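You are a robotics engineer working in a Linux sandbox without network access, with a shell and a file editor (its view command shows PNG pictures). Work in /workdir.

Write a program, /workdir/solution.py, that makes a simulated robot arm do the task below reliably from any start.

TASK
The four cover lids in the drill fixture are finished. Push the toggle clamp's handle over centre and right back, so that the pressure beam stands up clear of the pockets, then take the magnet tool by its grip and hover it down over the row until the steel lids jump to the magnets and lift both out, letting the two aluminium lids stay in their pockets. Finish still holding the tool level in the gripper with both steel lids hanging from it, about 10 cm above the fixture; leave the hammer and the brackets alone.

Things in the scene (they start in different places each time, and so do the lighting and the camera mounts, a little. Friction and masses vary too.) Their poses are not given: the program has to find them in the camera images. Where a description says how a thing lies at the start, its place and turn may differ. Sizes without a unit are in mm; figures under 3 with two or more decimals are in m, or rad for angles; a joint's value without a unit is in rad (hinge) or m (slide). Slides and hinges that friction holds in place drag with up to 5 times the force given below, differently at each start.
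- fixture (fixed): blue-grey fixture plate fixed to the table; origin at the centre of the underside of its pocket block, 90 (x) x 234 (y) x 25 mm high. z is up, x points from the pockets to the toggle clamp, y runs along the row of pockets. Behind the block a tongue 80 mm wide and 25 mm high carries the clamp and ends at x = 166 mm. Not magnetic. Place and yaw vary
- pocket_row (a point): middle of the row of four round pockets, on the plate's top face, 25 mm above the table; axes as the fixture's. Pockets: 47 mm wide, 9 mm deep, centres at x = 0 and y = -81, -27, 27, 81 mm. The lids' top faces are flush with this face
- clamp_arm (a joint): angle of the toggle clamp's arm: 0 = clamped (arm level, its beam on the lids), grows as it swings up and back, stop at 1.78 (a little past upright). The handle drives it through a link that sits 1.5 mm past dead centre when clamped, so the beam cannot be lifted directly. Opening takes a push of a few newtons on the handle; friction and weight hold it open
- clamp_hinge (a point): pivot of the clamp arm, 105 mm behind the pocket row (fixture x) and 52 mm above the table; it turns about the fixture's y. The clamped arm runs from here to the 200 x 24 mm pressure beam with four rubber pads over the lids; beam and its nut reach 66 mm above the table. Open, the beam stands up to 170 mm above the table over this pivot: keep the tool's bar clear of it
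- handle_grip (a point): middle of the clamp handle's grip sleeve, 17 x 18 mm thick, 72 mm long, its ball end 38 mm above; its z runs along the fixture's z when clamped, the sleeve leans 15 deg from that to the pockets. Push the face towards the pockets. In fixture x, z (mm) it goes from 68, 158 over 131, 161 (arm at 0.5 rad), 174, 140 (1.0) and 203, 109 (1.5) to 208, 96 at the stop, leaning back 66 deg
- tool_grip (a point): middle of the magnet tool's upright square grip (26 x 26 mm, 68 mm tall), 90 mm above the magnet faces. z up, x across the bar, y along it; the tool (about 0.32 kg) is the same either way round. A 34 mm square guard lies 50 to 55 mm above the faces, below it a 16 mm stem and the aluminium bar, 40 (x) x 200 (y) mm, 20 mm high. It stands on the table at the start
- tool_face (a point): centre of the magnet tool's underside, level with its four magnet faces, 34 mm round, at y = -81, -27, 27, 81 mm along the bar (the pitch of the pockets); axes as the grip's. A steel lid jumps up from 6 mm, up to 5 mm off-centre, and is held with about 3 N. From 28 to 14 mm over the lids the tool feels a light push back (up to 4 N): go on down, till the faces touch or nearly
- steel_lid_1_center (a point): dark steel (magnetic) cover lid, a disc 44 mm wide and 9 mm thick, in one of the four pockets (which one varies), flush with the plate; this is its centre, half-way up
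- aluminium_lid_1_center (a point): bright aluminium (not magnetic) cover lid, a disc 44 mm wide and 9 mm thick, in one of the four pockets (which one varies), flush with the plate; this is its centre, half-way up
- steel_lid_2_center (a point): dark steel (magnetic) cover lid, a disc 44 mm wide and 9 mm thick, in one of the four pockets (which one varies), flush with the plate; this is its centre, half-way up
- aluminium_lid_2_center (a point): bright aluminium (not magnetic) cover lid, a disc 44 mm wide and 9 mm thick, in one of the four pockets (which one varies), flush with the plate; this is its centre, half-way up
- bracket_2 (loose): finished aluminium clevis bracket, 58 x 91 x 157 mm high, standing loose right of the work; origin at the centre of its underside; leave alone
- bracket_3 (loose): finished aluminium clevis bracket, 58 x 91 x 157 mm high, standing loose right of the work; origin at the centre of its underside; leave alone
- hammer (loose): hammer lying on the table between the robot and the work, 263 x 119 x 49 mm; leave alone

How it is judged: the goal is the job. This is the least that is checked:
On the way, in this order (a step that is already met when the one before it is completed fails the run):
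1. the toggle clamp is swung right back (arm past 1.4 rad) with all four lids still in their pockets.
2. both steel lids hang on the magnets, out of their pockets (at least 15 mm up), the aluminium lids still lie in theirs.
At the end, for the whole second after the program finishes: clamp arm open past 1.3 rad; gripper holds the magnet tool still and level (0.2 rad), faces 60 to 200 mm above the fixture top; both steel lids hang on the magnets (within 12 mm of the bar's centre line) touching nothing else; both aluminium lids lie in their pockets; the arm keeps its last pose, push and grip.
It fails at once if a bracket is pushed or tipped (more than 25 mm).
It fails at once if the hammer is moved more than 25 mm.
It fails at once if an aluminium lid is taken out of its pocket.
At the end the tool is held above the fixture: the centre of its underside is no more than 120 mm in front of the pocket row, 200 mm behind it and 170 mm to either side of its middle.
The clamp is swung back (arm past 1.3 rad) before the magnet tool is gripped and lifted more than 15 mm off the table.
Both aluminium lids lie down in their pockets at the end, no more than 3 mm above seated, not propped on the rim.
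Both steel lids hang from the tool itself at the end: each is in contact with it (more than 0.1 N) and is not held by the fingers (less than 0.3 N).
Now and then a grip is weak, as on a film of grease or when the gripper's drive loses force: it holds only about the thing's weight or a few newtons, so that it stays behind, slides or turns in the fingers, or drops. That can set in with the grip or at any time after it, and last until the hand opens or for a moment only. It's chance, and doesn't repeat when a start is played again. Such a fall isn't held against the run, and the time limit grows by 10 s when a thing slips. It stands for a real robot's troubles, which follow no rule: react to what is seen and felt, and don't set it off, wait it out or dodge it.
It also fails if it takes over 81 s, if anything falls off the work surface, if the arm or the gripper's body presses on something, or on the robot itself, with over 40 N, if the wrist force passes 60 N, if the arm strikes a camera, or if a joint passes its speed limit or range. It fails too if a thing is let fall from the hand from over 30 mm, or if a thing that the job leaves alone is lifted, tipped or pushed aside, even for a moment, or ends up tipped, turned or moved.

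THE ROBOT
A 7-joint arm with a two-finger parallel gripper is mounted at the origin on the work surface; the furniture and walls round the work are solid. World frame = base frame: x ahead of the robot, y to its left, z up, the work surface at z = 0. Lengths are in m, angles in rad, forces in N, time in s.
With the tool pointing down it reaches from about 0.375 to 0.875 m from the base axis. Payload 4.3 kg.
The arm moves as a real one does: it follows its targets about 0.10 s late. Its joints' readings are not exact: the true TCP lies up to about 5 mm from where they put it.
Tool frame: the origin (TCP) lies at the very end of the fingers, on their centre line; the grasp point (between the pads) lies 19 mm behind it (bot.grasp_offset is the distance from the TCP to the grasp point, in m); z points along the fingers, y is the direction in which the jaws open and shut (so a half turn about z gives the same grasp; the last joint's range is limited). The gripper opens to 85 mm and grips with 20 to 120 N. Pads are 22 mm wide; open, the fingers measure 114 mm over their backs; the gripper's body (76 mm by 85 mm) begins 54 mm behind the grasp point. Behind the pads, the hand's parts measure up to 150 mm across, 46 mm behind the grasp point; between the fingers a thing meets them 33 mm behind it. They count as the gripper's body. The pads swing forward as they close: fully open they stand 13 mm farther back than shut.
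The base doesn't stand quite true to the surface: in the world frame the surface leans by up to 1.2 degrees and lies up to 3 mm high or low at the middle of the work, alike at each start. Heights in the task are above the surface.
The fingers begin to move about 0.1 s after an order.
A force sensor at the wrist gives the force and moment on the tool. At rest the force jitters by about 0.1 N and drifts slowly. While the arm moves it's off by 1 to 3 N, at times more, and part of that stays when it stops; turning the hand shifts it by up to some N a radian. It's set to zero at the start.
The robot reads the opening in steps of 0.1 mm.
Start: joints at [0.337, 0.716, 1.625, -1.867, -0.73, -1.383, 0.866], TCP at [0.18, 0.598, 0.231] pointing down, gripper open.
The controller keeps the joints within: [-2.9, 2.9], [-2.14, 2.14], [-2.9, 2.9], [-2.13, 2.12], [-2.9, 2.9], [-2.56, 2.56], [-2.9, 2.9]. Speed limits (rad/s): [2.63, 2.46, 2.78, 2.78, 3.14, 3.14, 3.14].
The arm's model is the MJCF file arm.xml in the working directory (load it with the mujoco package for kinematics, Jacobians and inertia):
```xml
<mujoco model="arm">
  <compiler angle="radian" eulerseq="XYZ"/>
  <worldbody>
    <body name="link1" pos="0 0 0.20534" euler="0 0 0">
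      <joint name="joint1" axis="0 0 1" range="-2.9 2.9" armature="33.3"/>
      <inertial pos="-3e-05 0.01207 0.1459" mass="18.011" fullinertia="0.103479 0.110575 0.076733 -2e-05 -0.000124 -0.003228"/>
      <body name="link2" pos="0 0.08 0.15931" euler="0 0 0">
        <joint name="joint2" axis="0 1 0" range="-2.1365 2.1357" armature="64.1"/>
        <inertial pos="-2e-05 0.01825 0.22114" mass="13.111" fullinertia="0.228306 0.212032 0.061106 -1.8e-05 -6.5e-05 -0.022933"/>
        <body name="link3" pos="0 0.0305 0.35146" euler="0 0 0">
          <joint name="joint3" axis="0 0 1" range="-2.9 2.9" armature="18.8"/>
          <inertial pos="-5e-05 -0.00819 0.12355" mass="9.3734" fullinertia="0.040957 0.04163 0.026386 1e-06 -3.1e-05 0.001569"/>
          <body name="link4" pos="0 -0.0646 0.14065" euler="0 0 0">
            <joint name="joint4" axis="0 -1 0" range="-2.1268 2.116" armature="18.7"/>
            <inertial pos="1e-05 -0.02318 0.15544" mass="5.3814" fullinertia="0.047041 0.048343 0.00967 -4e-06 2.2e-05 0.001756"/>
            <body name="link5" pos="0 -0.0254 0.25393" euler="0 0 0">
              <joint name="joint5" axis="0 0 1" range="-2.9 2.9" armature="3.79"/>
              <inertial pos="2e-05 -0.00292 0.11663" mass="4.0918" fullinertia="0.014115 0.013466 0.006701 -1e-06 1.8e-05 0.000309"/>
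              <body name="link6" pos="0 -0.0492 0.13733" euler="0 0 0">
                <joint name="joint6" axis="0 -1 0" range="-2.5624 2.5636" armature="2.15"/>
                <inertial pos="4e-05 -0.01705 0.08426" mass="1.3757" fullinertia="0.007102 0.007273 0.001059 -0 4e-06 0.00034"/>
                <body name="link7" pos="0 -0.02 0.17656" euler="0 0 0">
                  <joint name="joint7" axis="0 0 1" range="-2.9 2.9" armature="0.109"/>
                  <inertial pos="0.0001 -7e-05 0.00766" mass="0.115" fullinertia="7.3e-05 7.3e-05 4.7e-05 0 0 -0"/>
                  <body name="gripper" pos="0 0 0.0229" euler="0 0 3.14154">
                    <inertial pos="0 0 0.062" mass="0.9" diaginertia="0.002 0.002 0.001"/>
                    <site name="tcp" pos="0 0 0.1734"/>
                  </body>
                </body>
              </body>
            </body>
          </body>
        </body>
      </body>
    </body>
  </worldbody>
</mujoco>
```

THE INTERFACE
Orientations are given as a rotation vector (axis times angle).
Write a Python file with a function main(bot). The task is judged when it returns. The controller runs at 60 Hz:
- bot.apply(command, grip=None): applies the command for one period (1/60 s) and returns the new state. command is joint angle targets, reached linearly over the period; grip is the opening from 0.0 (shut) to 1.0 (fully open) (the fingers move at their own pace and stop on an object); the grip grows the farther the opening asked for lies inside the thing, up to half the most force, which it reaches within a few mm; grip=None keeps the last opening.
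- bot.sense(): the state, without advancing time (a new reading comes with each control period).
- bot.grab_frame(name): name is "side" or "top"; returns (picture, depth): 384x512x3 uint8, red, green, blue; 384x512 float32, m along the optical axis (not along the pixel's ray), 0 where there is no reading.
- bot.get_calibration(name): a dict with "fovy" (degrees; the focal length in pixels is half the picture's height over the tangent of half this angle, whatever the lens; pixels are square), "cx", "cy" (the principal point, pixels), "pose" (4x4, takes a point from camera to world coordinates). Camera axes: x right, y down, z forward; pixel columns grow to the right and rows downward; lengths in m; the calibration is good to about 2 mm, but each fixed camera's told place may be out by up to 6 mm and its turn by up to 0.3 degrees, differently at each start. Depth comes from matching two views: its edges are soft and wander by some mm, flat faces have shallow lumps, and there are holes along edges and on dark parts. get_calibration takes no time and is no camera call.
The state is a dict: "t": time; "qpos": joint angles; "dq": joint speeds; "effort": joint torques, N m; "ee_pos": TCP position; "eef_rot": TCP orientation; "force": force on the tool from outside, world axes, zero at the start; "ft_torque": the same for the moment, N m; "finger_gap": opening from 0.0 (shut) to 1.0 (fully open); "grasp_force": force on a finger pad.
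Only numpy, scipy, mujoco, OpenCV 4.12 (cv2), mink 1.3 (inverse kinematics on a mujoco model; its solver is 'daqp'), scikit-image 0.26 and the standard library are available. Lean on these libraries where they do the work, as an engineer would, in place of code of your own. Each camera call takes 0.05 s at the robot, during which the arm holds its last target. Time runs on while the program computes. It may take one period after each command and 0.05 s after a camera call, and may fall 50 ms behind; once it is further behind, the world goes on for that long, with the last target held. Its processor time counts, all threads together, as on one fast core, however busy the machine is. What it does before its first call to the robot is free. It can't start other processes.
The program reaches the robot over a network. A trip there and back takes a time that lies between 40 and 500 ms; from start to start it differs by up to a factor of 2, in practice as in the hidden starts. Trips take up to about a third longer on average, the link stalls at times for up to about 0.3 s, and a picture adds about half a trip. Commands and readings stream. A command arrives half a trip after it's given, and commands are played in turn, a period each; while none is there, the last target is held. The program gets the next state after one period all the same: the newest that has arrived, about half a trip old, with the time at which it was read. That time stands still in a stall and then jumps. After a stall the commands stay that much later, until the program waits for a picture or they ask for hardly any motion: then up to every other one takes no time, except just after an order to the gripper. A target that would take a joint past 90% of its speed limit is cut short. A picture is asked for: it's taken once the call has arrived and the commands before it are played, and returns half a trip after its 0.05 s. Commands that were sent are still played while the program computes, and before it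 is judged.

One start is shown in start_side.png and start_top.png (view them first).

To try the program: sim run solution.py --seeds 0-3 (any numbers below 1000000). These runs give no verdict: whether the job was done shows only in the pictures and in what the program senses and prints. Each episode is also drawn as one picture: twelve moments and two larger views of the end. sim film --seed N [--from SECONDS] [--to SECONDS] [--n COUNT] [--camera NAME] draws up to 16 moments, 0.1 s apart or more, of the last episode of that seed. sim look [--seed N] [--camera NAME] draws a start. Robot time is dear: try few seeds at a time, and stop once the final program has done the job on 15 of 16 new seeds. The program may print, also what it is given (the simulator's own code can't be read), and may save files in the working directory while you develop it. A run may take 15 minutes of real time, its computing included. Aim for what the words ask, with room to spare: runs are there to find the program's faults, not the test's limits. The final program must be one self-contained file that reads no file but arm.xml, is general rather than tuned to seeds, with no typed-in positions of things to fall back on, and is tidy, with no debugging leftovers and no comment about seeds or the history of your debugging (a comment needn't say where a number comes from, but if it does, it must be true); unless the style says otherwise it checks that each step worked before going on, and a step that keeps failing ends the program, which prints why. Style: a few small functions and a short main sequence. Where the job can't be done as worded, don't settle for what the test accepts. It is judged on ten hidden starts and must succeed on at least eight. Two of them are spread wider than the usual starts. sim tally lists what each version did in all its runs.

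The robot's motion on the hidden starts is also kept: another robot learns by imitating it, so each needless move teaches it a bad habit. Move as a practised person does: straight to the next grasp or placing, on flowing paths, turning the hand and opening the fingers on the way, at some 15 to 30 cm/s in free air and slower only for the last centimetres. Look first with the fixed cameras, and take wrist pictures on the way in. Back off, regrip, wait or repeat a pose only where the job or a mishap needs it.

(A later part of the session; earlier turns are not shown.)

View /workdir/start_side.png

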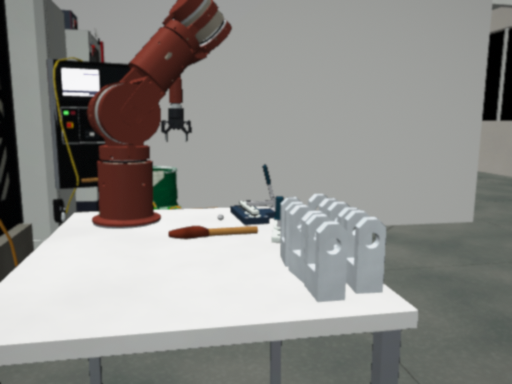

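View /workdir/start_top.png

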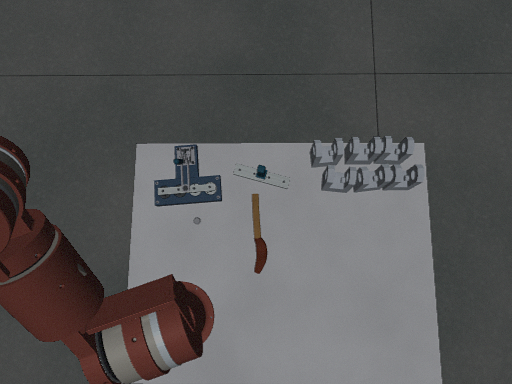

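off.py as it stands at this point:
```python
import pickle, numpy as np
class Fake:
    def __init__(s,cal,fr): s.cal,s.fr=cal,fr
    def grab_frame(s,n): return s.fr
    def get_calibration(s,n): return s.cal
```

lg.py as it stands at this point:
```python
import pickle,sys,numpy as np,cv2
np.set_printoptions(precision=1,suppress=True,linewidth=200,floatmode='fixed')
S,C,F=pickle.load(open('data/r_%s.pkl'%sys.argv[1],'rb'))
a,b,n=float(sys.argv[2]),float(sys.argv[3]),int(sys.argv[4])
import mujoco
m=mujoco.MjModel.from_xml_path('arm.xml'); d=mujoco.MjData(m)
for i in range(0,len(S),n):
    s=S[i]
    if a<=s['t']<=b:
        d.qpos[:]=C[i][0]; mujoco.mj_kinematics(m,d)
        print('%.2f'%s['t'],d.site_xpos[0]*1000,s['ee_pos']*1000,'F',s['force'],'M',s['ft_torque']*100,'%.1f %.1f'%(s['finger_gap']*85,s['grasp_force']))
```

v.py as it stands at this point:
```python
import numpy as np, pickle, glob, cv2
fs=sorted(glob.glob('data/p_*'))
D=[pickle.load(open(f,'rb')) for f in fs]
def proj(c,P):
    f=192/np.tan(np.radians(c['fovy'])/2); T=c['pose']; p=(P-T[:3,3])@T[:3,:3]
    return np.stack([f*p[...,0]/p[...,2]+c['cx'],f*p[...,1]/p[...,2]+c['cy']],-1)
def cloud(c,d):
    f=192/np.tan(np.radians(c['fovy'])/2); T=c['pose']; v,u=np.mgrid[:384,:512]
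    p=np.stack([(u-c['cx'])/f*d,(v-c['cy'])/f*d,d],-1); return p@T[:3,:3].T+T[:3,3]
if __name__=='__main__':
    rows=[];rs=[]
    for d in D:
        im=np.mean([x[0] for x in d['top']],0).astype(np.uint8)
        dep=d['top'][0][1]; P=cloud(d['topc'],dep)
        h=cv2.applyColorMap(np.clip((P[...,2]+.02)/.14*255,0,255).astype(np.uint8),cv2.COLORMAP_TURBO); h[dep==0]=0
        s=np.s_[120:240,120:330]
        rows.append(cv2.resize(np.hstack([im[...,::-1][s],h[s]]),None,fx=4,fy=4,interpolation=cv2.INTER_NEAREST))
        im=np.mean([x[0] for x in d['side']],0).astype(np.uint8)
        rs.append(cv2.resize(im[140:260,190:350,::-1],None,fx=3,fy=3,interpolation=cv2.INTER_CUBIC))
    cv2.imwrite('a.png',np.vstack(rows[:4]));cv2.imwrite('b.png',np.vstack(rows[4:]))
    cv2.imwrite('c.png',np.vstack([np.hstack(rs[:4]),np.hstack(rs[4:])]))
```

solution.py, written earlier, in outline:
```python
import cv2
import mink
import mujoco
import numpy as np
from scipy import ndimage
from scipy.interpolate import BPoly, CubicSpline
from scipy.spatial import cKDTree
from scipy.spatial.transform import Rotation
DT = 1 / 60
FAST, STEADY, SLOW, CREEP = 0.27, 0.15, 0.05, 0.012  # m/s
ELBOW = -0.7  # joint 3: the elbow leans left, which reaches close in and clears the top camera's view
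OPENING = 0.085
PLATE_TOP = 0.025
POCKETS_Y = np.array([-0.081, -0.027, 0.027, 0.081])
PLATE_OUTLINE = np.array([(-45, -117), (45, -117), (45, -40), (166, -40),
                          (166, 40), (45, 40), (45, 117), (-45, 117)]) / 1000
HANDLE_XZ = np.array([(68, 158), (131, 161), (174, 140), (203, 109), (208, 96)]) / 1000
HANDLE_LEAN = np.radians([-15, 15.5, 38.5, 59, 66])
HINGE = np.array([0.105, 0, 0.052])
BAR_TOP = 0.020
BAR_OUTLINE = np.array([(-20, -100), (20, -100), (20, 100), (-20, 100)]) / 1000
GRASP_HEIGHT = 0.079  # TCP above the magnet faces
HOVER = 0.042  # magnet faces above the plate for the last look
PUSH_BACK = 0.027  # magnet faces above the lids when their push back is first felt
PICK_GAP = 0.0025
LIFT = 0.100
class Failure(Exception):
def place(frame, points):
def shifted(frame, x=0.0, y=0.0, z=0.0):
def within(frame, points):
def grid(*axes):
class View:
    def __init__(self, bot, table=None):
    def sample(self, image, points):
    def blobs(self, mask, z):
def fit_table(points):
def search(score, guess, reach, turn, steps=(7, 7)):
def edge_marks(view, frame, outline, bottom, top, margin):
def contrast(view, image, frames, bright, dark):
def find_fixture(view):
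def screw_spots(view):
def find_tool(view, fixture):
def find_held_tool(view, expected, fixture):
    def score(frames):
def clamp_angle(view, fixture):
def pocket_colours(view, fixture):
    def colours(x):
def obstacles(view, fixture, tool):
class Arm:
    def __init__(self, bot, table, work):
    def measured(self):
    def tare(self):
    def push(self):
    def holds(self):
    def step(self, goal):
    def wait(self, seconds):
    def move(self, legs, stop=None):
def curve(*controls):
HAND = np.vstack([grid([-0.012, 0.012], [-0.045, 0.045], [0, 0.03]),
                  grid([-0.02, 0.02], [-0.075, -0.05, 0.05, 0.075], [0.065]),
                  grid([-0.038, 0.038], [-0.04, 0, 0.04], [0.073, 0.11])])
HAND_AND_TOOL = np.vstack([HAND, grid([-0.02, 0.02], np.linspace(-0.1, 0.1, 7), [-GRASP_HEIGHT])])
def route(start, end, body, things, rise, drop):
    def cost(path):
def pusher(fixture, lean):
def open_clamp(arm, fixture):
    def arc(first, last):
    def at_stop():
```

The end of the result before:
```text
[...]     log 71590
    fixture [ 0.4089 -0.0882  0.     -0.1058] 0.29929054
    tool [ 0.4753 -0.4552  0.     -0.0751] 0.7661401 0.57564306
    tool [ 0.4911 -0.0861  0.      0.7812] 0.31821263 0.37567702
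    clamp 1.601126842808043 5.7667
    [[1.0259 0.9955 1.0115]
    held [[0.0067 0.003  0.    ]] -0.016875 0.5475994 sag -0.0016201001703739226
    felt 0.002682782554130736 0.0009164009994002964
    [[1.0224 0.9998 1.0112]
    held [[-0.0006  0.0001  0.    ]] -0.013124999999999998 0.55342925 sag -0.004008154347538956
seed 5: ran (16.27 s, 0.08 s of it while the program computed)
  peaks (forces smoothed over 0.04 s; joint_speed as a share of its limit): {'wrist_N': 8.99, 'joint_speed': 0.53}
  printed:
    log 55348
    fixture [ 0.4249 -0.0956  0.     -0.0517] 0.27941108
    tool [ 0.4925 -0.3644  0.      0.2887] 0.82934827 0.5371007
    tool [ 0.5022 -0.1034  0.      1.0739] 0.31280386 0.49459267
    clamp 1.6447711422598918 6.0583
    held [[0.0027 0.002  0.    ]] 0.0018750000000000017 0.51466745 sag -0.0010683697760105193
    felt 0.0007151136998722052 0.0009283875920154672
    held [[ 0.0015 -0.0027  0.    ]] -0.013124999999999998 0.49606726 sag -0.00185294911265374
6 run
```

```bash
cd /workdir; cat > ov.py <<'E'
from off import *; import solution as S, sys, cv2, mujoco, io, contextlib
np.set_printoptions(precision=3,suppress=True)
rows=[]
def ortho(v,fr,z):
    g=S.grid(np.arange(.06,-.07,-.0005),np.arange(.14,-.14,-.0005),[z])
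    o=v.sample(v.colour,S.place(fr,g).reshape(260,560,3))
    return np.ascontiguousarray(np.clip(o[...,::-1]*220,0,255).astype(np.uint8))
def marks(o,r):
    for y in S.POCKETS_Y: cv2.circle(o,(int(280-y*2000),120),r,(0,0,255),1)
for a in sys.argv[1:]:
    St,C,F=pickle.load(open('data/r_%s.pkl'%a,'rb'))
    v0=S.View(Fake(F[0][3],F[0][2])); fx=S.find_fixture(v0)
    V=[S.View(Fake(f[3],f[2]),v0.table) for f in F if f[0]=='top']
    o=ortho(V[1],fx,.025); marks(o,47); row=[o]
    for v,z in ((V[2],.067),(V[3],.1275)):
        h=S.find_held_tool(v,S.shifted(fx,z=z),fx)
        o=ortho(v,h,.02); marks(o,10); cv2.rectangle(o,(80,80),(480,160),(0,255,0)); row.append(o)
    rows.append(np.hstack(row))
cv2.imwrite('a.png',np.vstack(rows))
E
python ov.py 44585 66879 34116 93636 71590 55348 >/dev/null; python lg.py 93636 11.5 17 4
```

View /workdir/a.png

```text
11.53 [421.2 -77.0 151.0] [ 421.6 -163.3  155.0] F [-0.5 -0.6 -4.4] M [-6.3 -2.2 -0.4] 25.2 59.1
11.56 [421.9 -59.6 150.5] [ 421.4 -153.8  154.9] F [-0.6 -0.1 -4.4] M [-2.5 -2.2  0.3] 25.2 59.1
11.65 [422.5 -43.6 149.8] [ 421.4 -127.5  154.9] F [ 0.7 -1.2 -5.2] M [ 1.1  3.0 -0.1] 25.2 59.1
11.72 [423.1 -30.3 148.9] [ 422.1 -106.7  154.9] F [-0.0  0.2 -5.1] M [-1.1  0.4 -1.1] 25.2 59.1
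11.79 [423.5 -20.9 147.9] [422.9 -88.5 154.8] F [-1.2 -0.1 -5.2] M [ 1.3 -1.2 -0.8] 25.2 59.1
11.85 [423.7 -15.3 147.1] [423.5 -72.9 154.5] F [ 0.5  0.1 -5.6] M [ 2.4 -0.7  0.4] 25.2 59.1
11.89 [423.9 -12.9 146.7] [423.8 -62.1 154.2] F [ 1.2  0.1 -4.6] M [ 3.8 -1.5  0.7] 25.2 59.1
11.98 [423.9 -12.2 146.5] [424.2 -40.1 153.4] F [ 0.0  1.0 -5.8] M [ 9.0  2.6 -2.2] 25.2 59.1
12.06 [423.9 -12.2 146.5] [424.8 -25.5 152.9] F [-0.3  0.4 -5.3] M [12.5 -0.0  0.4] 25.2 59.1
12.12 [423.9 -12.2 146.5] [425.5 -16.9 152.6] F [ 0.1  1.2 -4.0] M [16.9 -0.4  0.1] 25.2 59.1
12.44 [423.9 -12.2 146.4] [423.9 -11.6 147.1] F [-0.3 -0.7 -5.0] M [-1.3  2.4 -1.4] 25.2 59.1
12.52 [423.7 -12.0 145.8] [423.8 -12.3 146.6] F [-0.3 -0.6 -4.9] M [-0.5  0.3 -0.4] 25.2 59.1
12.57 [423.1 -11.8 144.6] [423.9 -12.5 146.6] F [-0.1 -0.2 -4.8] M [-1.3 -1.5  2.2] 25.2 59.1
12.64 [422.4 -11.4 142.7] [423.9 -12.5 146.6] F [-0.0 -0.4 -5.0] M [-0.9  1.1 -0.6] 25.2 59.1
12.71 [421.5 -10.9 140.1] [424.1 -12.5 146.6] F [-0.2 -0.2 -5.0] M [ 0.4  0.1 -1.1] 25.2 59.1
12.78 [420.6 -10.5 136.9] [424.2 -12.4 146.2] F [-0.2 -0.3 -4.5] M [-0.9 -2.5  0.6] 25.2 59.1
12.84 [419.8 -10.0 133.6] [423.9 -12.3 145.3] F [-0.3 -0.3 -4.3] M [-1.7 -2.5 -0.7] 25.2 59.1
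12.91 [419.1  -9.7 130.3] [423.1 -12.2 143.5] F [ 0.4 -0.2 -4.9] M [-0.4 -3.1 -0.9] 25.2 59.1
12.98 [418.7  -9.5 127.0] [421.8 -12.0 140.7] F [ 0.3 -0.3 -4.8] M [ 1.5  0.6 -0.2] 25.2 59.1
13.05 [418.6  -9.4 123.7] [420.7 -11.8 137.5] F [ 3.7 -0.2 -0.0] M [ 32.1 -93.2 -16.3] 25.2 59.8
13.08 [418.5  -9.4 120.4] [420.3 -11.7 135.7] F [ 2.0 -0.5 -1.4] M [ 23.3 -64.2 -16.9] 25.2 59.6
13.19 [418.5  -9.3 118.0] [419.2 -11.1 129.9] F [ 2.7 -0.6 -1.5] M [ 19.6 -73.2 -18.9] 25.2 59.5
13.26 [418.4  -9.3 116.2] [418.7 -10.5 126.5] F [ 3.0 -1.2 -1.0] M [  20.0 -101.5  -23.6] 25.2 59.7
13.31 [418.4  -9.3 115.0] [418.5 -10.1 124.0] F [ 2.2 -0.8  2.2] M [ 37.0 -79.6 -22.2] 25.2 60.0
13.39 [418.4  -9.3 114.1] [418.5  -9.4 120.0] F [ 3.3 -0.9 -1.0] M [ 16.1 -88.5 -21.4] 25.2 59.7
13.45 [418.4  -9.3 113.5] [418.4  -8.9 117.6] F [ 3.2 -0.6 -2.5] M [ 10.0 -86.7 -18.9] 25.2 59.5
13.53 [418.4  -9.3 113.1] [418.1  -8.7 115.4] F [ 1.6 -0.5 -5.4] M [ -1.1 -42.9  -6.5] 25.2 59.1
13.59 [418.4  -9.3 113.0] [417.7  -8.5 114.2] F [ 1.8 -0.9 -7.3] M [-15.1 -50.1  -8.2] 25.2 59.2
13.66 [418.4  -9.3 113.0] [417.8  -8.3 113.6] F [ 1.6 -0.6 -6.1] M [-15.3 -41.5  -8.6] 25.2 59.2
13.72 [418.4  -9.3 113.0] [418.1  -8.1 113.4] F [ 0.5 -0.6 -6.2] M [-14.1 -15.3  -4.7] 25.2 59.3
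13.76 [418.4  -9.3 113.0] [418.2  -8.0 113.3] F [ 0.2 -0.8 -5.8] M [-12.9 -15.8  -5.1] 25.2 59.3
13.85 [418.4  -9.3 113.0] [418.3  -7.9 113.2] F [ 0.3 -0.6 -6.0] M [ -9.4 -13.9  -2.7] 25.2 59.3
13.89 [418.4  -9.3 113.1] [418.4  -8.0 113.2] F [ 0.2 -0.6 -5.9] M [-10.8 -15.4  -3.6] 25.2 59.3
13.98 [418.4  -9.3 113.5] [418.4  -8.5 113.2] F [ 0.2 -0.2 -5.9] M [ -5.8 -15.1  -2.7] 25.2 59.3
14.03 [418.4  -9.3 114.7] [418.4  -8.6 113.2] F [ 0.2 -0.1 -5.9] M [ -3.9 -16.5  -4.1] 25.2 59.3
14.10 [418.4  -9.3 116.9] [418.4  -8.9 113.2] F [ 0.3 -0.0 -6.0] M [ -4.0 -17.0  -2.5] 25.2 59.3
14.18 [418.5  -9.4 119.8] [418.4  -9.0 113.2] F [ 0.5 -0.1 -6.0] M [ -5.2 -18.6  -2.8] 25.2 59.3
14.24 [418.6  -9.4 123.5] [418.4  -9.0 113.2] F [ 0.5 -0.0 -6.1] M [ -2.2 -19.2  -2.6] 25.2 59.3
14.30 [418.7  -9.4 128.4] [418.4  -9.0 113.2] F [ 0.4  0.4 -6.4] M [  0.1 -11.5  -0.9] 25.2 59.3
14.38 [418.8  -9.5 135.0] [418.4 -10.1 114.3] F [ 1.9  0.9 -6.9] M [ 22.5 -51.2 -10.0] 25.2 59.2
14.43 [419.0  -9.5 143.5] [417.9 -11.3 116.1] F [ 2.4  0.7 -6.9] M [ 33.8 -62.7 -10.4] 25.2 59.2
14.51 [419.1  -9.6 153.0] [415.9 -12.2 120.9] F [-0.6 -0.2 -6.7] M [-14.9   0.3  -3.6] 25.2 59.3
14.57 [419.3  -9.7 163.0] [414.5 -12.2 126.2] F [-0.0 -1.0 -6.7] M [ -7.7 -16.3   0.0] 25.2 59.4
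14.63 [419.5  -9.8 173.0] [414.5 -11.9 132.3] F [-0.8 -0.8 -6.8] M [-8.2  4.4 -0.8] 25.2 59.4
14.71 [419.7  -9.8 183.0] [416.0 -11.2 141.8] F [-0.5 -0.3 -6.3] M [-6.3 -3.7 -0.8] 25.2 59.4
14.78 [419.9  -9.9 192.8] [417.4 -10.7 151.4] F [ 0.2 -0.4 -6.2] M [-4.6 -5.2 -2.0] 25.2 59.4
14.85 [420.1 -10.0 201.4] [418.1 -10.5 162.9] F [-0.6 -1.4 -5.5] M [-6.7 -2.7  0.4] 25.2 59.4
14.93 [420.2 -10.0 207.8] [418.3 -10.4 174.6] F [-0.6 -0.8 -6.1] M [-6.7  0.3 -0.1] 25.2 59.4
14.93 [420.3 -10.0 211.4] [418.4 -10.4 175.9] F [-0.8 -0.8 -5.8] M [-6.7 -0.5  0.3] 25.2 59.4
14.93 [420.3 -10.0 212.8] [418.4 -10.4 175.9] F [-0.8 -0.8 -5.8] M [-6.7 -0.5  0.3] 25.2 59.4
14.93 [420.3 -10.0 213.0] [418.4 -10.4 175.9] F [-0.8 -0.8 -5.8] M [-6.7 -0.5  0.3] 25.2 59.4
15.18 [420.3 -10.0 213.0] [421.0 -10.0 206.4] F [ 0.4 -0.3 -3.4] M [-8.0  0.6  0.4] 25.2 59.5
15.25 [420.3 -10.0 213.0] [421.8  -9.7 206.8] F [-0.5 -0.5 -5.3] M [-5.5  4.1  0.8] 25.2 59.4
```

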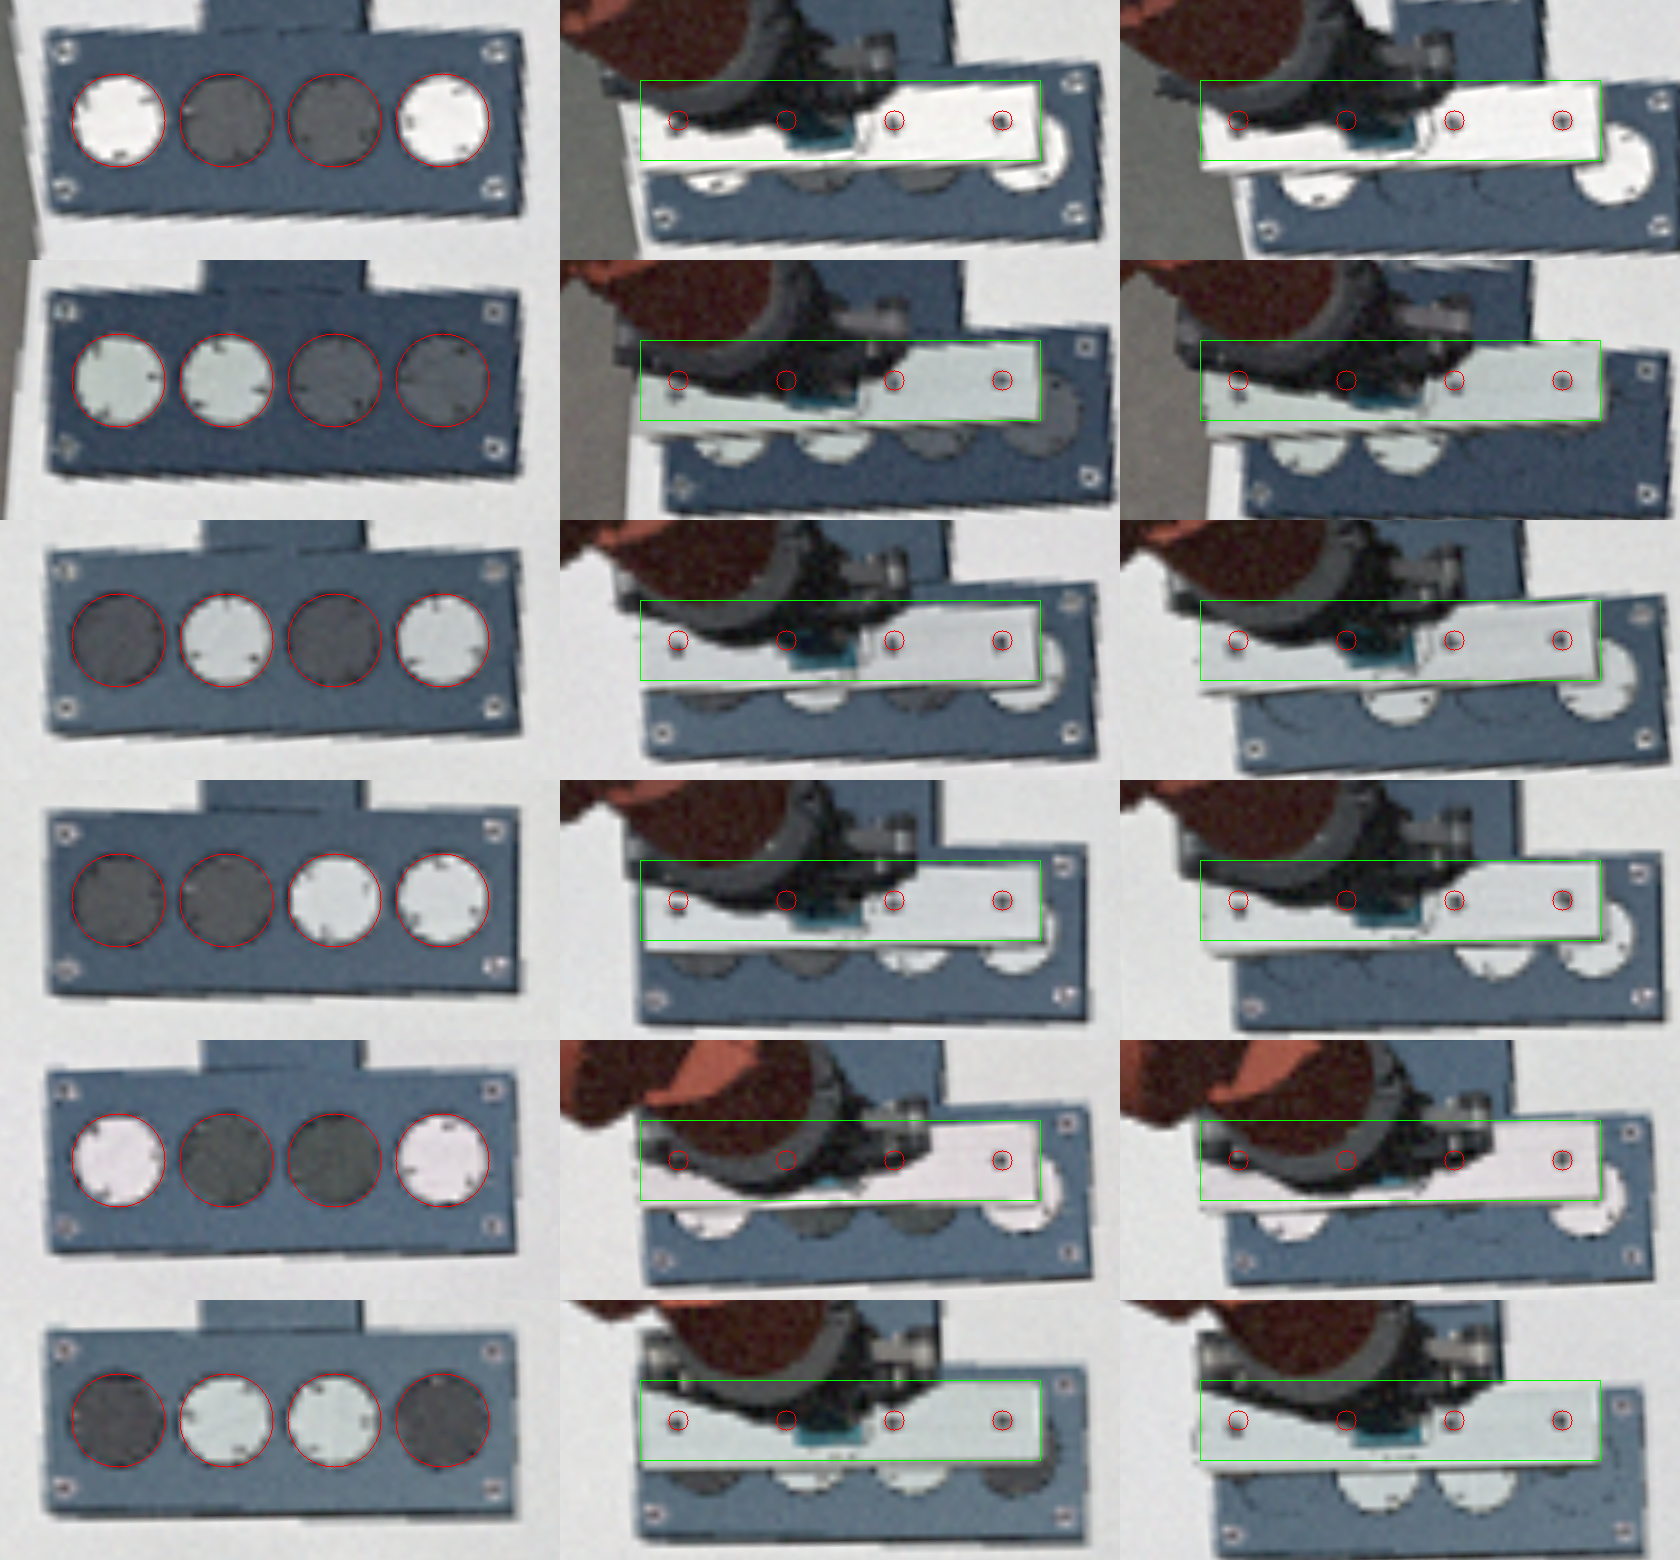

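```bash
cd /workdir; python lg.py 93636 2.4 10.8 6; python lg.py 66879 7.6 9.6 4
cat > t3.py <<'E'
from off import *; import solution as S, sys, cv2
np.set_printoptions(precision=1,suppress=True)
for a in sys.argv[1:]:
    St,C,F=pickle.load(open('data/r_%s.pkl'%a,'rb'))
    v0=S.View(Fake(F[0][3],F[0][2])); fx=S.find_fixture(v0)
    v=S.View(Fake(F[2][3],F[2][2]),v0.table); sp=S.screw_spots(v)
    r=[]
    for y in (-.081,.081):
        f,q=S.search(lambda f:v.sample(sp,S.place(f,[(0,y,.021)]))[:,0],S.shifted(fx,.004,z=.067),.008,0,(9,1)); r+=[*S.within(fx,f[:3])[0,:2]*1000,q*100]
    print('>>',np.array(r))
E
python t3.py 44585 66879 34116 93636 71590 55348 | grep '>>'
```

```text
2.42 [377.9 142.2 190.9] [356.0 213.2 201.4] F [ 0.0 -0.5  0.8] M [ 7.0 -0.1 -1.1] 10.2 0.0
2.52 [385.4 116.5 187.8] [361.0 188.0 197.6] F [-1.1 -0.5 -0.0] M [0.5 1.1 0.4] 10.2 0.0
2.62 [392.5  90.7 184.6] [369.2 157.9 194.1] F [ 1.1 -0.8 -1.9] M [-0.5 -0.7 -0.3] 10.2 0.0
2.71 [399.6  64.8 181.1] [376.2 136.3 192.0] F [ 0.4 -0.6 -0.9] M [-2.4 -3.4 -0.4] 10.2 0.0
2.81 [407.0  39.5 177.4] [383.6 111.4 188.9] F [ 0.2 -0.5 -0.6] M [-1.8 -3.6 -1.0] 10.2 0.0
2.91 [415.1  17.0 173.9] [390.3  86.4 185.5] F [-0.8 -0.3 -1.8] M [-0.2  1.7  1.3] 10.2 0.0
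3.01 [424.4   0.8 171.0] [398.4  61.0 182.1] F [-0.8 -0.6 -0.4] M [-1.4  0.1 -0.1] 10.2 0.0
3.10 [435.9  -8.0 169.4] [406.3  38.4 178.8] F [-1.6 -1.0 -0.7] M [-4.8 -3.2 -1.1] 10.2 0.0
3.21 [449.7 -11.3 169.0] [414.2  15.1 175.0] F [-0.5 -1.6 -0.2] M [-3.4  0.0 -0.3] 10.2 0.0
3.33 [464.5 -11.8 169.5] [425.5  -4.3 171.5] F [-0.2 -1.8  0.0] M [-5.6  1.1  0.2] 10.2 0.0
3.42 [479.4 -11.6 170.9] [436.1 -13.2 169.2] F [-0.6 -1.1 -0.3] M [-6.4  0.0  1.6] 10.2 0.0
3.52 [494.3 -11.5 172.7] [449.7 -15.5 167.7] F [-0.4  0.1 -0.7] M [ 0.8 -0.5 -0.6] 10.2 0.0
3.62 [509.1 -11.3 174.4] [464.7 -15.3 169.3] F [-0.2 -0.7 -0.8] M [-1.2 -1.4 -1.4] 10.2 0.0
3.71 [524.0 -11.1 174.7] [478.9 -14.7 172.1] F [-0.4 -0.3  0.1] M [-1.7  6.6 -1.3] 10.2 0.2
3.83 [538.8 -10.9 173.2] [496.4 -14.3 175.0] F [-3.1 -0.5  3.4] M [-1.5 59.8  1.6] 10.2 1.8
3.91 [553.3 -10.7 169.7] [508.8 -14.1 176.4] F [-3.3  0.5  4.1] M [ 6.3 60.1  2.6] 10.2 1.8
4.02 [567.1 -10.4 164.2] [525.2 -13.8 176.9] F [-3.1 -0.3  6.0] M [20.8 68.9  3.4] 10.2 2.4
4.10 [580.4 -10.2 157.3] [537.9 -13.6 175.9] F [-3.1  0.6  6.5] M [28.5 58.0  5.1] 10.2 2.4
4.21 [592.8 -10.0 149.1] [553.9 -13.4 172.2] F [-1.2  1.2  6.4] M [31.1 39.1  4.5] 10.2 2.4
4.32 [604.3  -9.8 139.7] [569.1 -13.3 166.1] F [-1.2  0.7  6.3] M [28.7 23.6  3.2] 10.2 2.3
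4.42 [613.5  -9.6 130.6] [582.3 -13.1 158.9] F [-0.6  1.5  6.3] M [32.9  9.3  1.9] 10.2 2.2
4.52 [619.4  -9.4 123.5] [594.8 -13.0 150.5] F [-0.5  1.9  5.4] M [44.0 -0.8  0.3] 10.2 2.1
4.60 [622.4  -9.4 119.0] [604.4 -12.8 142.7] F [-0.1  2.7  5.0] M [57.7 -0.0  0.6] 10.2 1.9
4.71 [623.9  -9.3 116.2] [614.5 -12.5 132.4] F [1.4 1.4 4.4] M [ 33.9 -19.6  -1.5] 10.2 1.8
4.79 [624.7  -9.3 114.6] [619.5 -12.1 125.3] F [ 1.8 -1.6  3.5] M [-15.2 -30.6  -1.1] 10.2 1.6
4.92 [625.2  -9.3 113.5] [622.6 -11.1 118.3] F [ 0.8 -2.1  2.1] M [-31.2 -19.6  -2.5] 10.2 1.3
5.03 [625.7  -9.3 112.4] [623.2 -10.1 115.9] F [-0.3 -3.1  1.5] M [-47.2   6.6   1.5] 10.2 1.2
5.12 [626.2  -9.3 111.3] [624.0  -9.6 115.3] F [-2.1 -2.5  0.8] M [-35.6  44.3   1.4] 10.2 1.1
5.22 [626.6  -9.2 110.2] [624.7  -9.2 114.6] F [-2.3 -2.7  0.9] M [-39.2  41.9   0.3] 10.2 1.2
5.33 [626.9  -9.2 109.4] [625.4  -9.0 113.2] F [ 0.7 -2.8  2.7] M [-40.9 -11.7   0.2] 10.2 1.3
5.40 [627.1  -9.2 109.1] [625.8  -8.8 112.0] F [ 1.3 -1.7  3.2] M [-23.4 -26.5   0.8] 10.2 1.3
5.52 [627.1  -9.2 109.1] [626.0  -8.6 110.2] F [ 1.5 -1.0  2.8] M [ -6.6 -28.2  -1.0] 10.2 1.3
5.93 [627.1  -9.2 109.1] [626.6  -8.8 108.8] F [-2.5  0.8  0.8] M [20.9 52.2  2.1] 10.2 1.1
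6.05 [627.1  -9.2 109.8] [626.8  -8.9 108.8] F [-2.7  0.6  0.9] M [20.8 53.9  3.5] 10.2 1.1
6.15 [627.2  -9.3 114.3] [626.8  -8.9 108.8] F [-2.7  0.7  0.8] M [22.4 55.4  1.7] 10.2 1.1
6.22 [627.1  -9.9 125.9] [626.9  -8.9 108.8] F [-2.7  0.7  0.9] M [21.0 55.0  2.4] 10.2 1.1
6.36 [625.7 -13.6 144.4] [627.3  -8.8 109.2] F [-1.5 -0.1 -0.7] M [-3.6 29.8  2.3] 10.2 0.5
6.46 [621.2 -23.5 165.2] [627.7  -9.3 115.5] F [ 0.6 -0.6 -1.4] M [ 1.2 -4.0  0.1] 10.2 0.0
6.55 [613.3 -40.1 183.2] [625.9 -11.2 130.4] F [-0.8  0.0 -1.2] M [-1.0  0.4 -0.1] 10.2 0.0
6.66 [603.3 -60.7 196.5] [626.5 -15.2 151.7] F [ 0.6  1.3 -1.0] M [ 1.7 -5.2 -0.5] 10.2 0.0
6.74 [592.3 -83.1 206.4] [623.8 -22.6 168.6] F [ 0.5  0.8 -0.6] M [ 5.6 -1.7 -1.8] 10.2 0.0
6.84 [ 580.9 -106.3  213.9] [619.4 -38.9 189.3] F [ 0.3  0.5 -1.1] M [ 3.3 -4.3 -0.1] 10.2 0.0
6.93 [ 569.2 -129.9  219.7] [611.4 -58.6 203.2] F [ 1.0 -0.4  0.2] M [ 0.6 -5.1  0.1] 22.2 0.0
7.03 [ 557.4 -153.7  224.1] [597.2 -82.5 211.6] F [ 0.3 -1.2 -0.4] M [-0.3  0.0  1.0] 37.1 0.0
7.14 [ 545.5 -177.7  227.4] [ 582.9 -108.6  218.2] F [ 1.0 -0.3 -1.7] M [-2.5  0.2 -0.8] 53.1 0.0
7.23 [ 533.5 -201.8  229.7] [ 572.3 -130.5  223.3] F [ 0.8 -1.1 -0.7] M [-0.6 -0.1 -1.7] 63.6 0.0
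7.32 [ 521.4 -225.9  231.1] [ 562.4 -150.3  227.1] F [-0.4 -0.8 -0.1] M [-0.1 -1.3 -0.6] 63.7 0.0
7.44 [ 509.4 -250.0  231.5] [ 547.0 -180.1  231.3] F [-0.3 -0.6 -0.5] M [0.4 0.2 0.5] 63.7 0.0
7.53 [ 497.3 -274.2  231.0] [ 536.3 -200.4  233.2] F [ 1.0 -2.0 -0.2] M [-9.0  2.8  0.4] 63.7 0.0
7.64 [ 485.2 -298.2  229.4] [ 526.8 -218.4  233.9] F [ 0.2  0.1 -0.2] M [ 4.9 -2.5  0.0] 63.7 0.0
7.75 [ 473.1 -322.2  226.5] [ 514.3 -242.4  234.1] F [-0.3 -0.1 -0.4] M [ 2.1 -1.6 -2.4] 63.7 0.0
7.83 [ 461.2 -345.9  222.1] [ 504.7 -260.8  234.1] F [-0.4 -1.7 -0.2] M [-0.6 -0.8 -1.5] 63.7 0.0
7.94 [ 449.3 -369.2  215.7] [ 488.9 -289.3  233.9] F [-0.3 -0.0  0.3] M [ 0.3 -4.5 -1.1] 63.7 0.0
8.06 [ 437.9 -391.6  206.4] [ 471.3 -317.3  231.2] F [ 0.1 -1.0 -0.3] M [-0.6 -0.5 -2.2] 63.7 0.0
8.15 [ 427.4 -412.0  193.3] [ 458.9 -338.9  227.1] F [-0.2 -0.6  0.1] M [-1.5  1.5 -0.9] 63.7 0.0
8.26 [ 418.8 -428.3  175.1] [ 446.7 -364.1  220.8] F [-1.3  0.2  0.0] M [-0.3 -2.5 -1.2] 63.7 0.0
8.32 [ 413.3 -438.3  153.5] [ 440.2 -377.6  216.3] F [ 0.0 -1.0  0.5] M [-1.1 -1.7  0.2] 63.7 0.0
8.46 [ 410.9 -442.2  133.0] [ 425.0 -408.2  200.4] F [ 0.1 -0.7  0.4] M [-1.8 -1.5 -2.5] 63.7 0.0
8.56 [ 410.2 -442.9  116.0] [ 415.9 -426.1  183.6] F [ 0.8 -1.2 -0.2] M [-5.2  1.0 -1.5] 63.7 0.0
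8.65 [ 409.8 -442.9  100.9] [ 411.0 -438.2  164.7] F [-0.2 -0.4  0.3] M [-5.7  2.8 -1.9] 63.7 0.0
8.75 [ 409.6 -442.8   87.6] [ 409.9 -445.5  143.6] F [-0.4 -1.0 -0.9] M [-5.5  0.8 -1.7] 63.7 0.0
8.86 [ 409.4 -442.7   79.4] [ 409.5 -445.6  121.7] F [-0.3 -0.8 -1.2] M [-2.1 -1.3  0.6] 63.7 0.0
8.96 [ 409.4 -442.7   76.8] [ 407.9 -443.9  104.5] F [ 0.8 -0.6 -0.9] M [-1.2 -0.7  0.3] 63.7 0.0
9.04 [ 409.4 -442.7   76.6] [ 407.7 -443.4   92.5] F [ 0.1  0.4 -1.1] M [-0.6 -0.2 -2.7] 63.7 0.0
9.15 [ 409.4 -442.7   76.6] [ 408.4 -443.0   80.7] F [ 0.3 -0.8 -1.0] M [-1.3 -2.9 -0.1] 63.7 0.0
9.25 [ 409.4 -442.7   76.6] [ 408.6 -442.5   76.0] F [-0.3 -0.5 -0.6] M [-3.1 -2.7 -0.9] 63.7 0.0
9.32 [ 409.4 -442.7   76.6] [ 408.9 -442.5   75.7] F [-0.3 -0.8 -0.2] M [-2.4 -1.7 -0.9] 63.7 0.0
9.45 [ 409.4 -442.7   76.6] [ 409.1 -442.4   75.8] F [-0.4 -0.7 -0.4] M [-1.0 -2.9 -0.1] 48.2 0.0
9.54 [ 409.4 -442.7   76.6] [ 409.3 -442.6   76.1] F [-0.2 -0.6 -0.2] M [-1.9 -1.6  1.3] 34.4 0.0
9.66 [ 409.4 -442.7   76.6] [ 409.7 -442.6   76.6] F [ 0.3 -0.6 -4.5] M [ -4.8 -12.9  -2.2] 25.2 59.1
9.75 [ 409.4 -442.7   77.0] [ 409.6 -442.4   76.5] F [ 0.4 -0.9 -2.2] M [-16.6 -11.1   0.5] 25.2 59.3
9.85 [ 409.4 -442.7   80.6] [ 409.6 -442.4   76.5] F [ 0.9 -0.0  1.1] M [  2.1 -21.9   1.4] 25.2 59.5
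9.96 [ 409.6 -442.8   90.2] [ 409.6 -442.4   76.5] F [ 0.8 -0.2  0.5] M [  2.6 -20.3   1.8] 25.2 59.5
10.06 [ 409.9 -441.6  104.3] [ 409.9 -442.5   77.1] F [-0.4 -0.1 -5.3] M [1.8 2.8 0.6] 25.2 59.1
10.15 [ 410.4 -434.0  119.1] [ 410.3 -443.1   80.5] F [ 0.4 -1.0 -5.8] M [ -7.9 -11.3  -1.8] 25.2 59.1
10.25 [ 411.0 -416.0  130.6] [ 407.2 -441.3   90.2] F [-0.1 -1.2 -5.8] M [-2.7  3.0  0.5] 25.2 59.1
10.35 [ 411.7 -391.1  137.6] [ 406.3 -439.0  105.9] F [-1.8 -0.7 -5.7] M [-0.4 14.5  0.3] 25.2 59.1
10.46 [ 412.4 -364.5  141.7] [ 413.2 -433.5  125.8] F [-1.0 -3.3 -4.1] M [-27.4  -6.3  -0.0] 25.2 59.1
10.56 [ 413.2 -337.7  144.6] [ 416.5 -413.4  138.7] F [ 0.2 -0.9 -3.4] M [-13.7  -6.5  -0.5] 25.2 59.1
10.65 [ 413.9 -310.8  146.7] [ 415.9 -387.2  144.2] F [-1.4 -0.7 -5.9] M [-1.0  2.3  2.1] 25.2 59.1
10.74 [ 414.6 -283.8  148.3] [ 415.6 -360.4  146.9] F [-0.0  0.4 -5.8] M [ 0.4  1.9 -0.9] 25.2 59.1
7.66 [ 520.7 -306.3  166.7] [ 527.1 -266.2  209.1] F [-1.8 -1.1  0.8] M [-1.4 -1.5 -0.2] 63.7 0.0
7.72 [ 518.7 -312.5  151.6] [ 523.3 -281.2  200.8] F [-0.7 -0.7  1.1] M [-3.4 -2.3  0.6] 63.7 0.0
7.79 [ 517.5 -315.8  137.1] [ 519.9 -294.7  190.2] F [-2.2 -1.0  1.6] M [-3.2  0.7 -0.3] 63.7 0.0
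7.86 [ 516.8 -317.1  124.2] [ 517.8 -306.1  177.6] F [-2.1 -0.3  0.0] M [-6.4  2.2  0.2] 63.7 0.0
7.92 [ 516.5 -317.3  113.0] [ 517.5 -314.9  163.7] F [-1.3 -1.4  1.2] M [-6.0 -2.9 -0.6] 63.7 0.0
7.97 [ 516.3 -317.3  102.7] [ 517.4 -318.5  154.5] F [-0.2 -0.3  0.5] M [-6.4 -3.2 -1.6] 63.7 0.0
8.06 [ 516.1 -317.1   92.9] [ 516.2 -321.7  133.9] F [-1.9  1.2 -0.2] M [-5.0 -1.5 -0.1] 63.7 0.0
8.12 [ 515.9 -317.0   84.1] [ 515.3 -321.2  121.6] F [-0.6  0.7 -0.2] M [-0.6 -5.2 -0.2] 63.7 0.0
8.19 [ 515.8 -316.9   77.4] [ 514.1 -320.3  107.8] F [-1.2  0.8 -0.9] M [-1.1 -2.0  0.9] 63.7 0.0
8.25 [ 515.8 -316.8   73.4] [ 513.7 -319.5   98.5] F [-2.2  0.4 -0.2] M [-0.7  0.9  0.6] 63.7 0.0
8.32 [ 515.7 -316.8   71.9] [ 514.3 -318.6   88.0] F [-1.4  0.5 -0.3] M [-1.0 -1.3 -2.3] 63.7 0.0
8.39 [ 515.7 -316.8   71.6] [ 515.1 -317.8   80.1] F [-1.0  0.1 -0.1] M [-1.1 -1.0  0.4] 63.7 0.0
8.46 [ 515.7 -316.8   71.6] [ 515.2 -317.1   74.3] F [-0.9  0.2 -0.8] M [ 0.2 -3.4  0.1] 63.7 0.0
8.52 [ 515.7 -316.8   71.6] [ 515.1 -316.7   71.5] F [-1.3  0.3 -0.4] M [-0.0  0.6 -0.4] 63.7 0.0
8.59 [ 515.7 -316.8   71.6] [ 515.1 -316.6   70.7] F [-1.0  0.1  0.4] M [-2.6 -1.6 -1.5] 63.7 0.0
8.65 [ 515.7 -316.8   71.6] [ 515.2 -316.6   70.7] F [-1.1  0.1  0.3] M [-2.5 -1.8  1.6] 63.7 0.0
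8.70 [ 515.7 -316.8   71.6] [ 515.2 -316.6   70.7] F [-1.2  0.1 -0.0] M [-0.0 -1.1 -0.5] 59.1 0.0
8.78 [ 515.7 -316.8   71.6] [ 515.4 -316.7   70.9] F [-1.0  0.2 -0.0] M [-0.7 -3.5 -0.1] 47.0 0.0
8.86 [ 515.7 -316.8   71.6] [ 515.7 -316.9   71.2] F [-0.7 -2.9  2.5] M [-51.2  -8.9   1.2] 35.7 1.1
8.92 [ 515.7 -316.8   71.6] [ 515.9 -316.8   71.4] F [-1.3 -1.6  1.6] M [-35.6  -6.4  -1.7] 26.9 0.7
8.99 [ 515.7 -316.8   71.6] [ 516.1 -316.8   71.7] F [-1.2 -0.6  0.5] M [-63.6  -3.3  -5.4] 25.2 58.8
9.05 [ 515.7 -316.8   71.7] [ 516.1 -316.8   71.8] F [-1.4 -0.3 -0.1] M [-51.4   1.3  -2.0] 25.2 58.8
9.12 [ 515.7 -316.8   72.6] [ 516.1 -316.8   71.8] F [-1.4 -0.4 -0.2] M [-50.8   2.6  -5.0] 25.2 58.8
9.19 [ 515.8 -316.8   75.6] [ 516.1 -316.8   71.8] F [-1.4 -0.4 -0.1] M [-52.2   1.6  -2.4] 25.2 58.8
9.26 [ 515.9 -316.9   81.3] [ 516.1 -316.8   71.8] F [-1.4 -0.7 -1.0] M [-54.1  -0.4  -3.3] 25.2 58.8
9.32 [ 516.0 -317.0   89.5] [ 516.4 -316.8   72.2] F [-1.4  0.2 -4.6] M [-6.9  1.5  0.6] 25.2 59.1
9.39 [ 516.0 -316.0   99.4] [ 517.1 -317.0   73.8] F [-1.0  0.0 -5.3] M [-3.3 -4.4  1.2] 25.2 59.1
9.45 [ 515.5 -312.2  109.5] [ 516.8 -317.0   76.9] F [-0.5  0.2 -5.4] M [-5.4 -6.1  0.4] 25.2 59.1
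9.53 [ 514.1 -304.0  118.8] [ 513.9 -316.3   84.2] F [-1.7  0.3 -5.5] M [-3.9  2.2 -0.7] 25.2 59.1
9.58 [ 511.8 -291.4  126.3] [ 511.9 -315.4   92.5] F [-2.0  0.9 -4.0] M [-2.7 10.9  1.3] 25.2 59.0
>> [ 0.9 -1.4 42.1 -1.7 -0.  28.7]
>> [ 4.   7.8 29.4  0.8  9.8 29.6]
>> [ 3.3  0.4 31.7 -1.  -0.5 33. ]
>> [ 4.6 -2.8 33.6 -1.4 -1.3 34.4]
>> [ 5.2  2.8 35.9 13.7 11.8 30.2]
>> [ 2.9  2.1 33.8  0.8  2.  34.3]
```

```bash
cd /workdir; cat > t3.py <<'E'
from off import *; import solution as S, sys, cv2, mujoco
from scipy.spatial.transform import Rotation as R
np.set_printoptions(precision=1,suppress=True,linewidth=200)
m=mujoco.MjModel.from_xml_path('arm.xml'); d=mujoco.MjData(m)
for a in sys.argv[1:]:
  St,C,F=pickle.load(open('data/r_%s.pkl'%a,'rb'))
  v0=S.View(Fake(F[0][3],F[0][2])); fx=S.find_fixture(v0)
  for k,z in ((2,.067),(3,.1275)):
    v=S.View(Fake(F[k][3],F[k][2]),v0.table); sp=S.screw_spots(v)
    r=[]
    for y in (-.081,.081):
        f,q=S.search(lambda f:v.sample(sp,S.place(f,[(0,y,.021)]))[:,0],S.shifted(fx,.002,z=z),.008,0,(9,1)); r+=[*S.within(fx,f[:3])[0,:2]*1000,q*100]
    i=min(F[k][1],len(St)-1); s=St[i]; A=v0.table[:3,:3].T@R.from_rotvec(s['eef_rot']).as_matrix()
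    print('>>',a,np.array(r),'yaw seen %.1f'%((r[0]-r[3])/.162),'meas %.1f'%((np.arctan2(A[1,0],A[0,0])-fx[3])*1000),A[:2,2]*1000,(s['qpos']-C[i][0])*1000)
E
python t3.py 44585 66879 34116 93636 71590 55348 | grep '>>'
```

```text
>> 44585 [ 0.9 -1.4 42.1 -1.8 -0.1 28.9] yaw seen 16.5 meas -0.0 [-0.4 -0.2] [-0.6 -0.3 -0.2  0.5 -0.9 -0.9  0. ]
>> 44585 [ 1.5  1.4 42.1 -5.   1.4 25. ] yaw seen 39.6 meas 9.0 [3.2 2.7] [ -2.5   7.2  -0.3  -7.1  13.1  13.3 -12.6]
>> 66879 [ 4.   7.8 29.4  0.8  9.8 29.8] yaw seen 19.6 meas 2.0 [1.8 1. ] [-0.  -2.2  0.1  2.  -1.5 -1.4  0.1]
>> 66879 [ 0.7  0.  29.  -8.   1.5 27.5] yaw seen 54.1 meas 28.8 [4.8 3.4] [-0.7 -4.4  0.1 -0.7  1.2  2.  -2.2]
>> 34116 [ 1.7  0.3 31.6 -1.  -0.4 33. ] yaw seen 16.6 meas 3.8 [ 0.6 -0.2] [ 2.2 -1.8  0.3 -0.2 -1.9 -0.  -0.1]
>> 34116 [-1.7 -2.  32.4 -3.2  0.1 34.1] yaw seen 9.1 meas 0.6 [5.4 2.4] [-0.7 -3.5 -0.7 -1.5  2.3  3.2 -3.7]
>> 93636 [ 4.6 -2.8 33.6 -1.4 -1.3 34.4] yaw seen 36.9 meas 3.0 [-0.4  0.1] [ 1.2 -1.2  0.2  0.7 -1.9 -1.6 -0.1]
>> 93636 [-4.1 -4.8 37.1 -6.3 -4.  33.5] yaw seen 13.8 meas 5.4 [7.2 2.9] [ -3.4   9.1   0.1  -8.2  17.1  19.2 -18.8]
>> 71590 [ 5.2  2.7 35.9 12.6 11.8 29.9] yaw seen -45.3 meas 1.6 [-0.3 -0.3] [-0.4 -0.4  0.3  1.4 -1.8 -1.3 -0. ]
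>> 71590 [-2.2  0.2 40.5  2.5  7.6 38.5] yaw seen -28.5 meas 17.1 [5.6 1.5] [-1.1 -3.5 -0.6 -1.9  2.4  3.4 -3.9]
>> 55348 [ 2.9  2.  33.8  0.8  1.9 34.3] yaw seen 13.1 meas 1.3 [ 0.  -0.5] [ 0.4 -1.4 -1.1  0.8 -2.  -1.7 -0.1]
>> 55348 [ 0.4 -2.7 34.  -1.8 -0.1 34.9] yaw seen 13.2 meas -0.1 [5.9 1.6] [-0.8 -2.7  0.3 -1.6  3.2  4.1 -4.6]
```

```bash
cd /workdir; cat > t4.py <<'E'
from v import *; from off import *; import solution as S
np.set_printoptions(precision=2,suppress=True)
for d in D:
    v=S.View(Fake(d['topc'],d['top'][0])); f=S.find_fixture(v); o=S.find_tool(v,f)
    p=S.pocket_colours(v,f)[1].mean(0); g=v.sample(v.colour,S.place(o,S.grid([-.006,0,.006],[-.006,0,.006],[.124]))).mean(0)
    t=S.obstacles(v,f,o)
    print('>> plate',p,round(p[2]/p[0],2),'grip',g,round(g[1]/g[0],2),'hand gap',t.query(S.place(S.shifted(o,z=.079),S.HAND))[0].min().round(3),t.query(S.place(S.shifted(o,z=.079),S.HAND_AND_TOOL))[0].min().round(3))
E
python t4.py | grep '>>'
```

```text
>> plate [0.27 0.33 0.41] 1.53 grip [0.17 0.35 0.41] 2.06 hand gap 0.034 0.023
>> plate [0.36 0.44 0.5 ] 1.39 grip [0.16 0.34 0.4 ] 2.11 hand gap 0.047 0.018
>> plate [0.37 0.44 0.51] 1.38 grip [0.23 0.4  0.47] 1.73 hand gap 0.051 0.032
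>> plate [0.34 0.42 0.49] 1.43 grip [0.18 0.35 0.42] 2.0 hand gap 0.042 0.031
>> plate [0.4  0.48 0.57] 1.43 grip [0.23 0.45 0.52] 1.96 hand gap 0.023 0.023
>> plate [0.5  0.57 0.65] 1.3 grip [0.37 0.52 0.59] 1.41 hand gap 0.064 0.041
>> plate [0.44 0.52 0.59] 1.33 grip [0.27 0.49 0.54] 1.81 hand gap 0.042 0.012
>> plate [0.42 0.51 0.61] 1.45 grip [0.26 0.49 0.57] 1.92 hand gap 0.029 0.025
```

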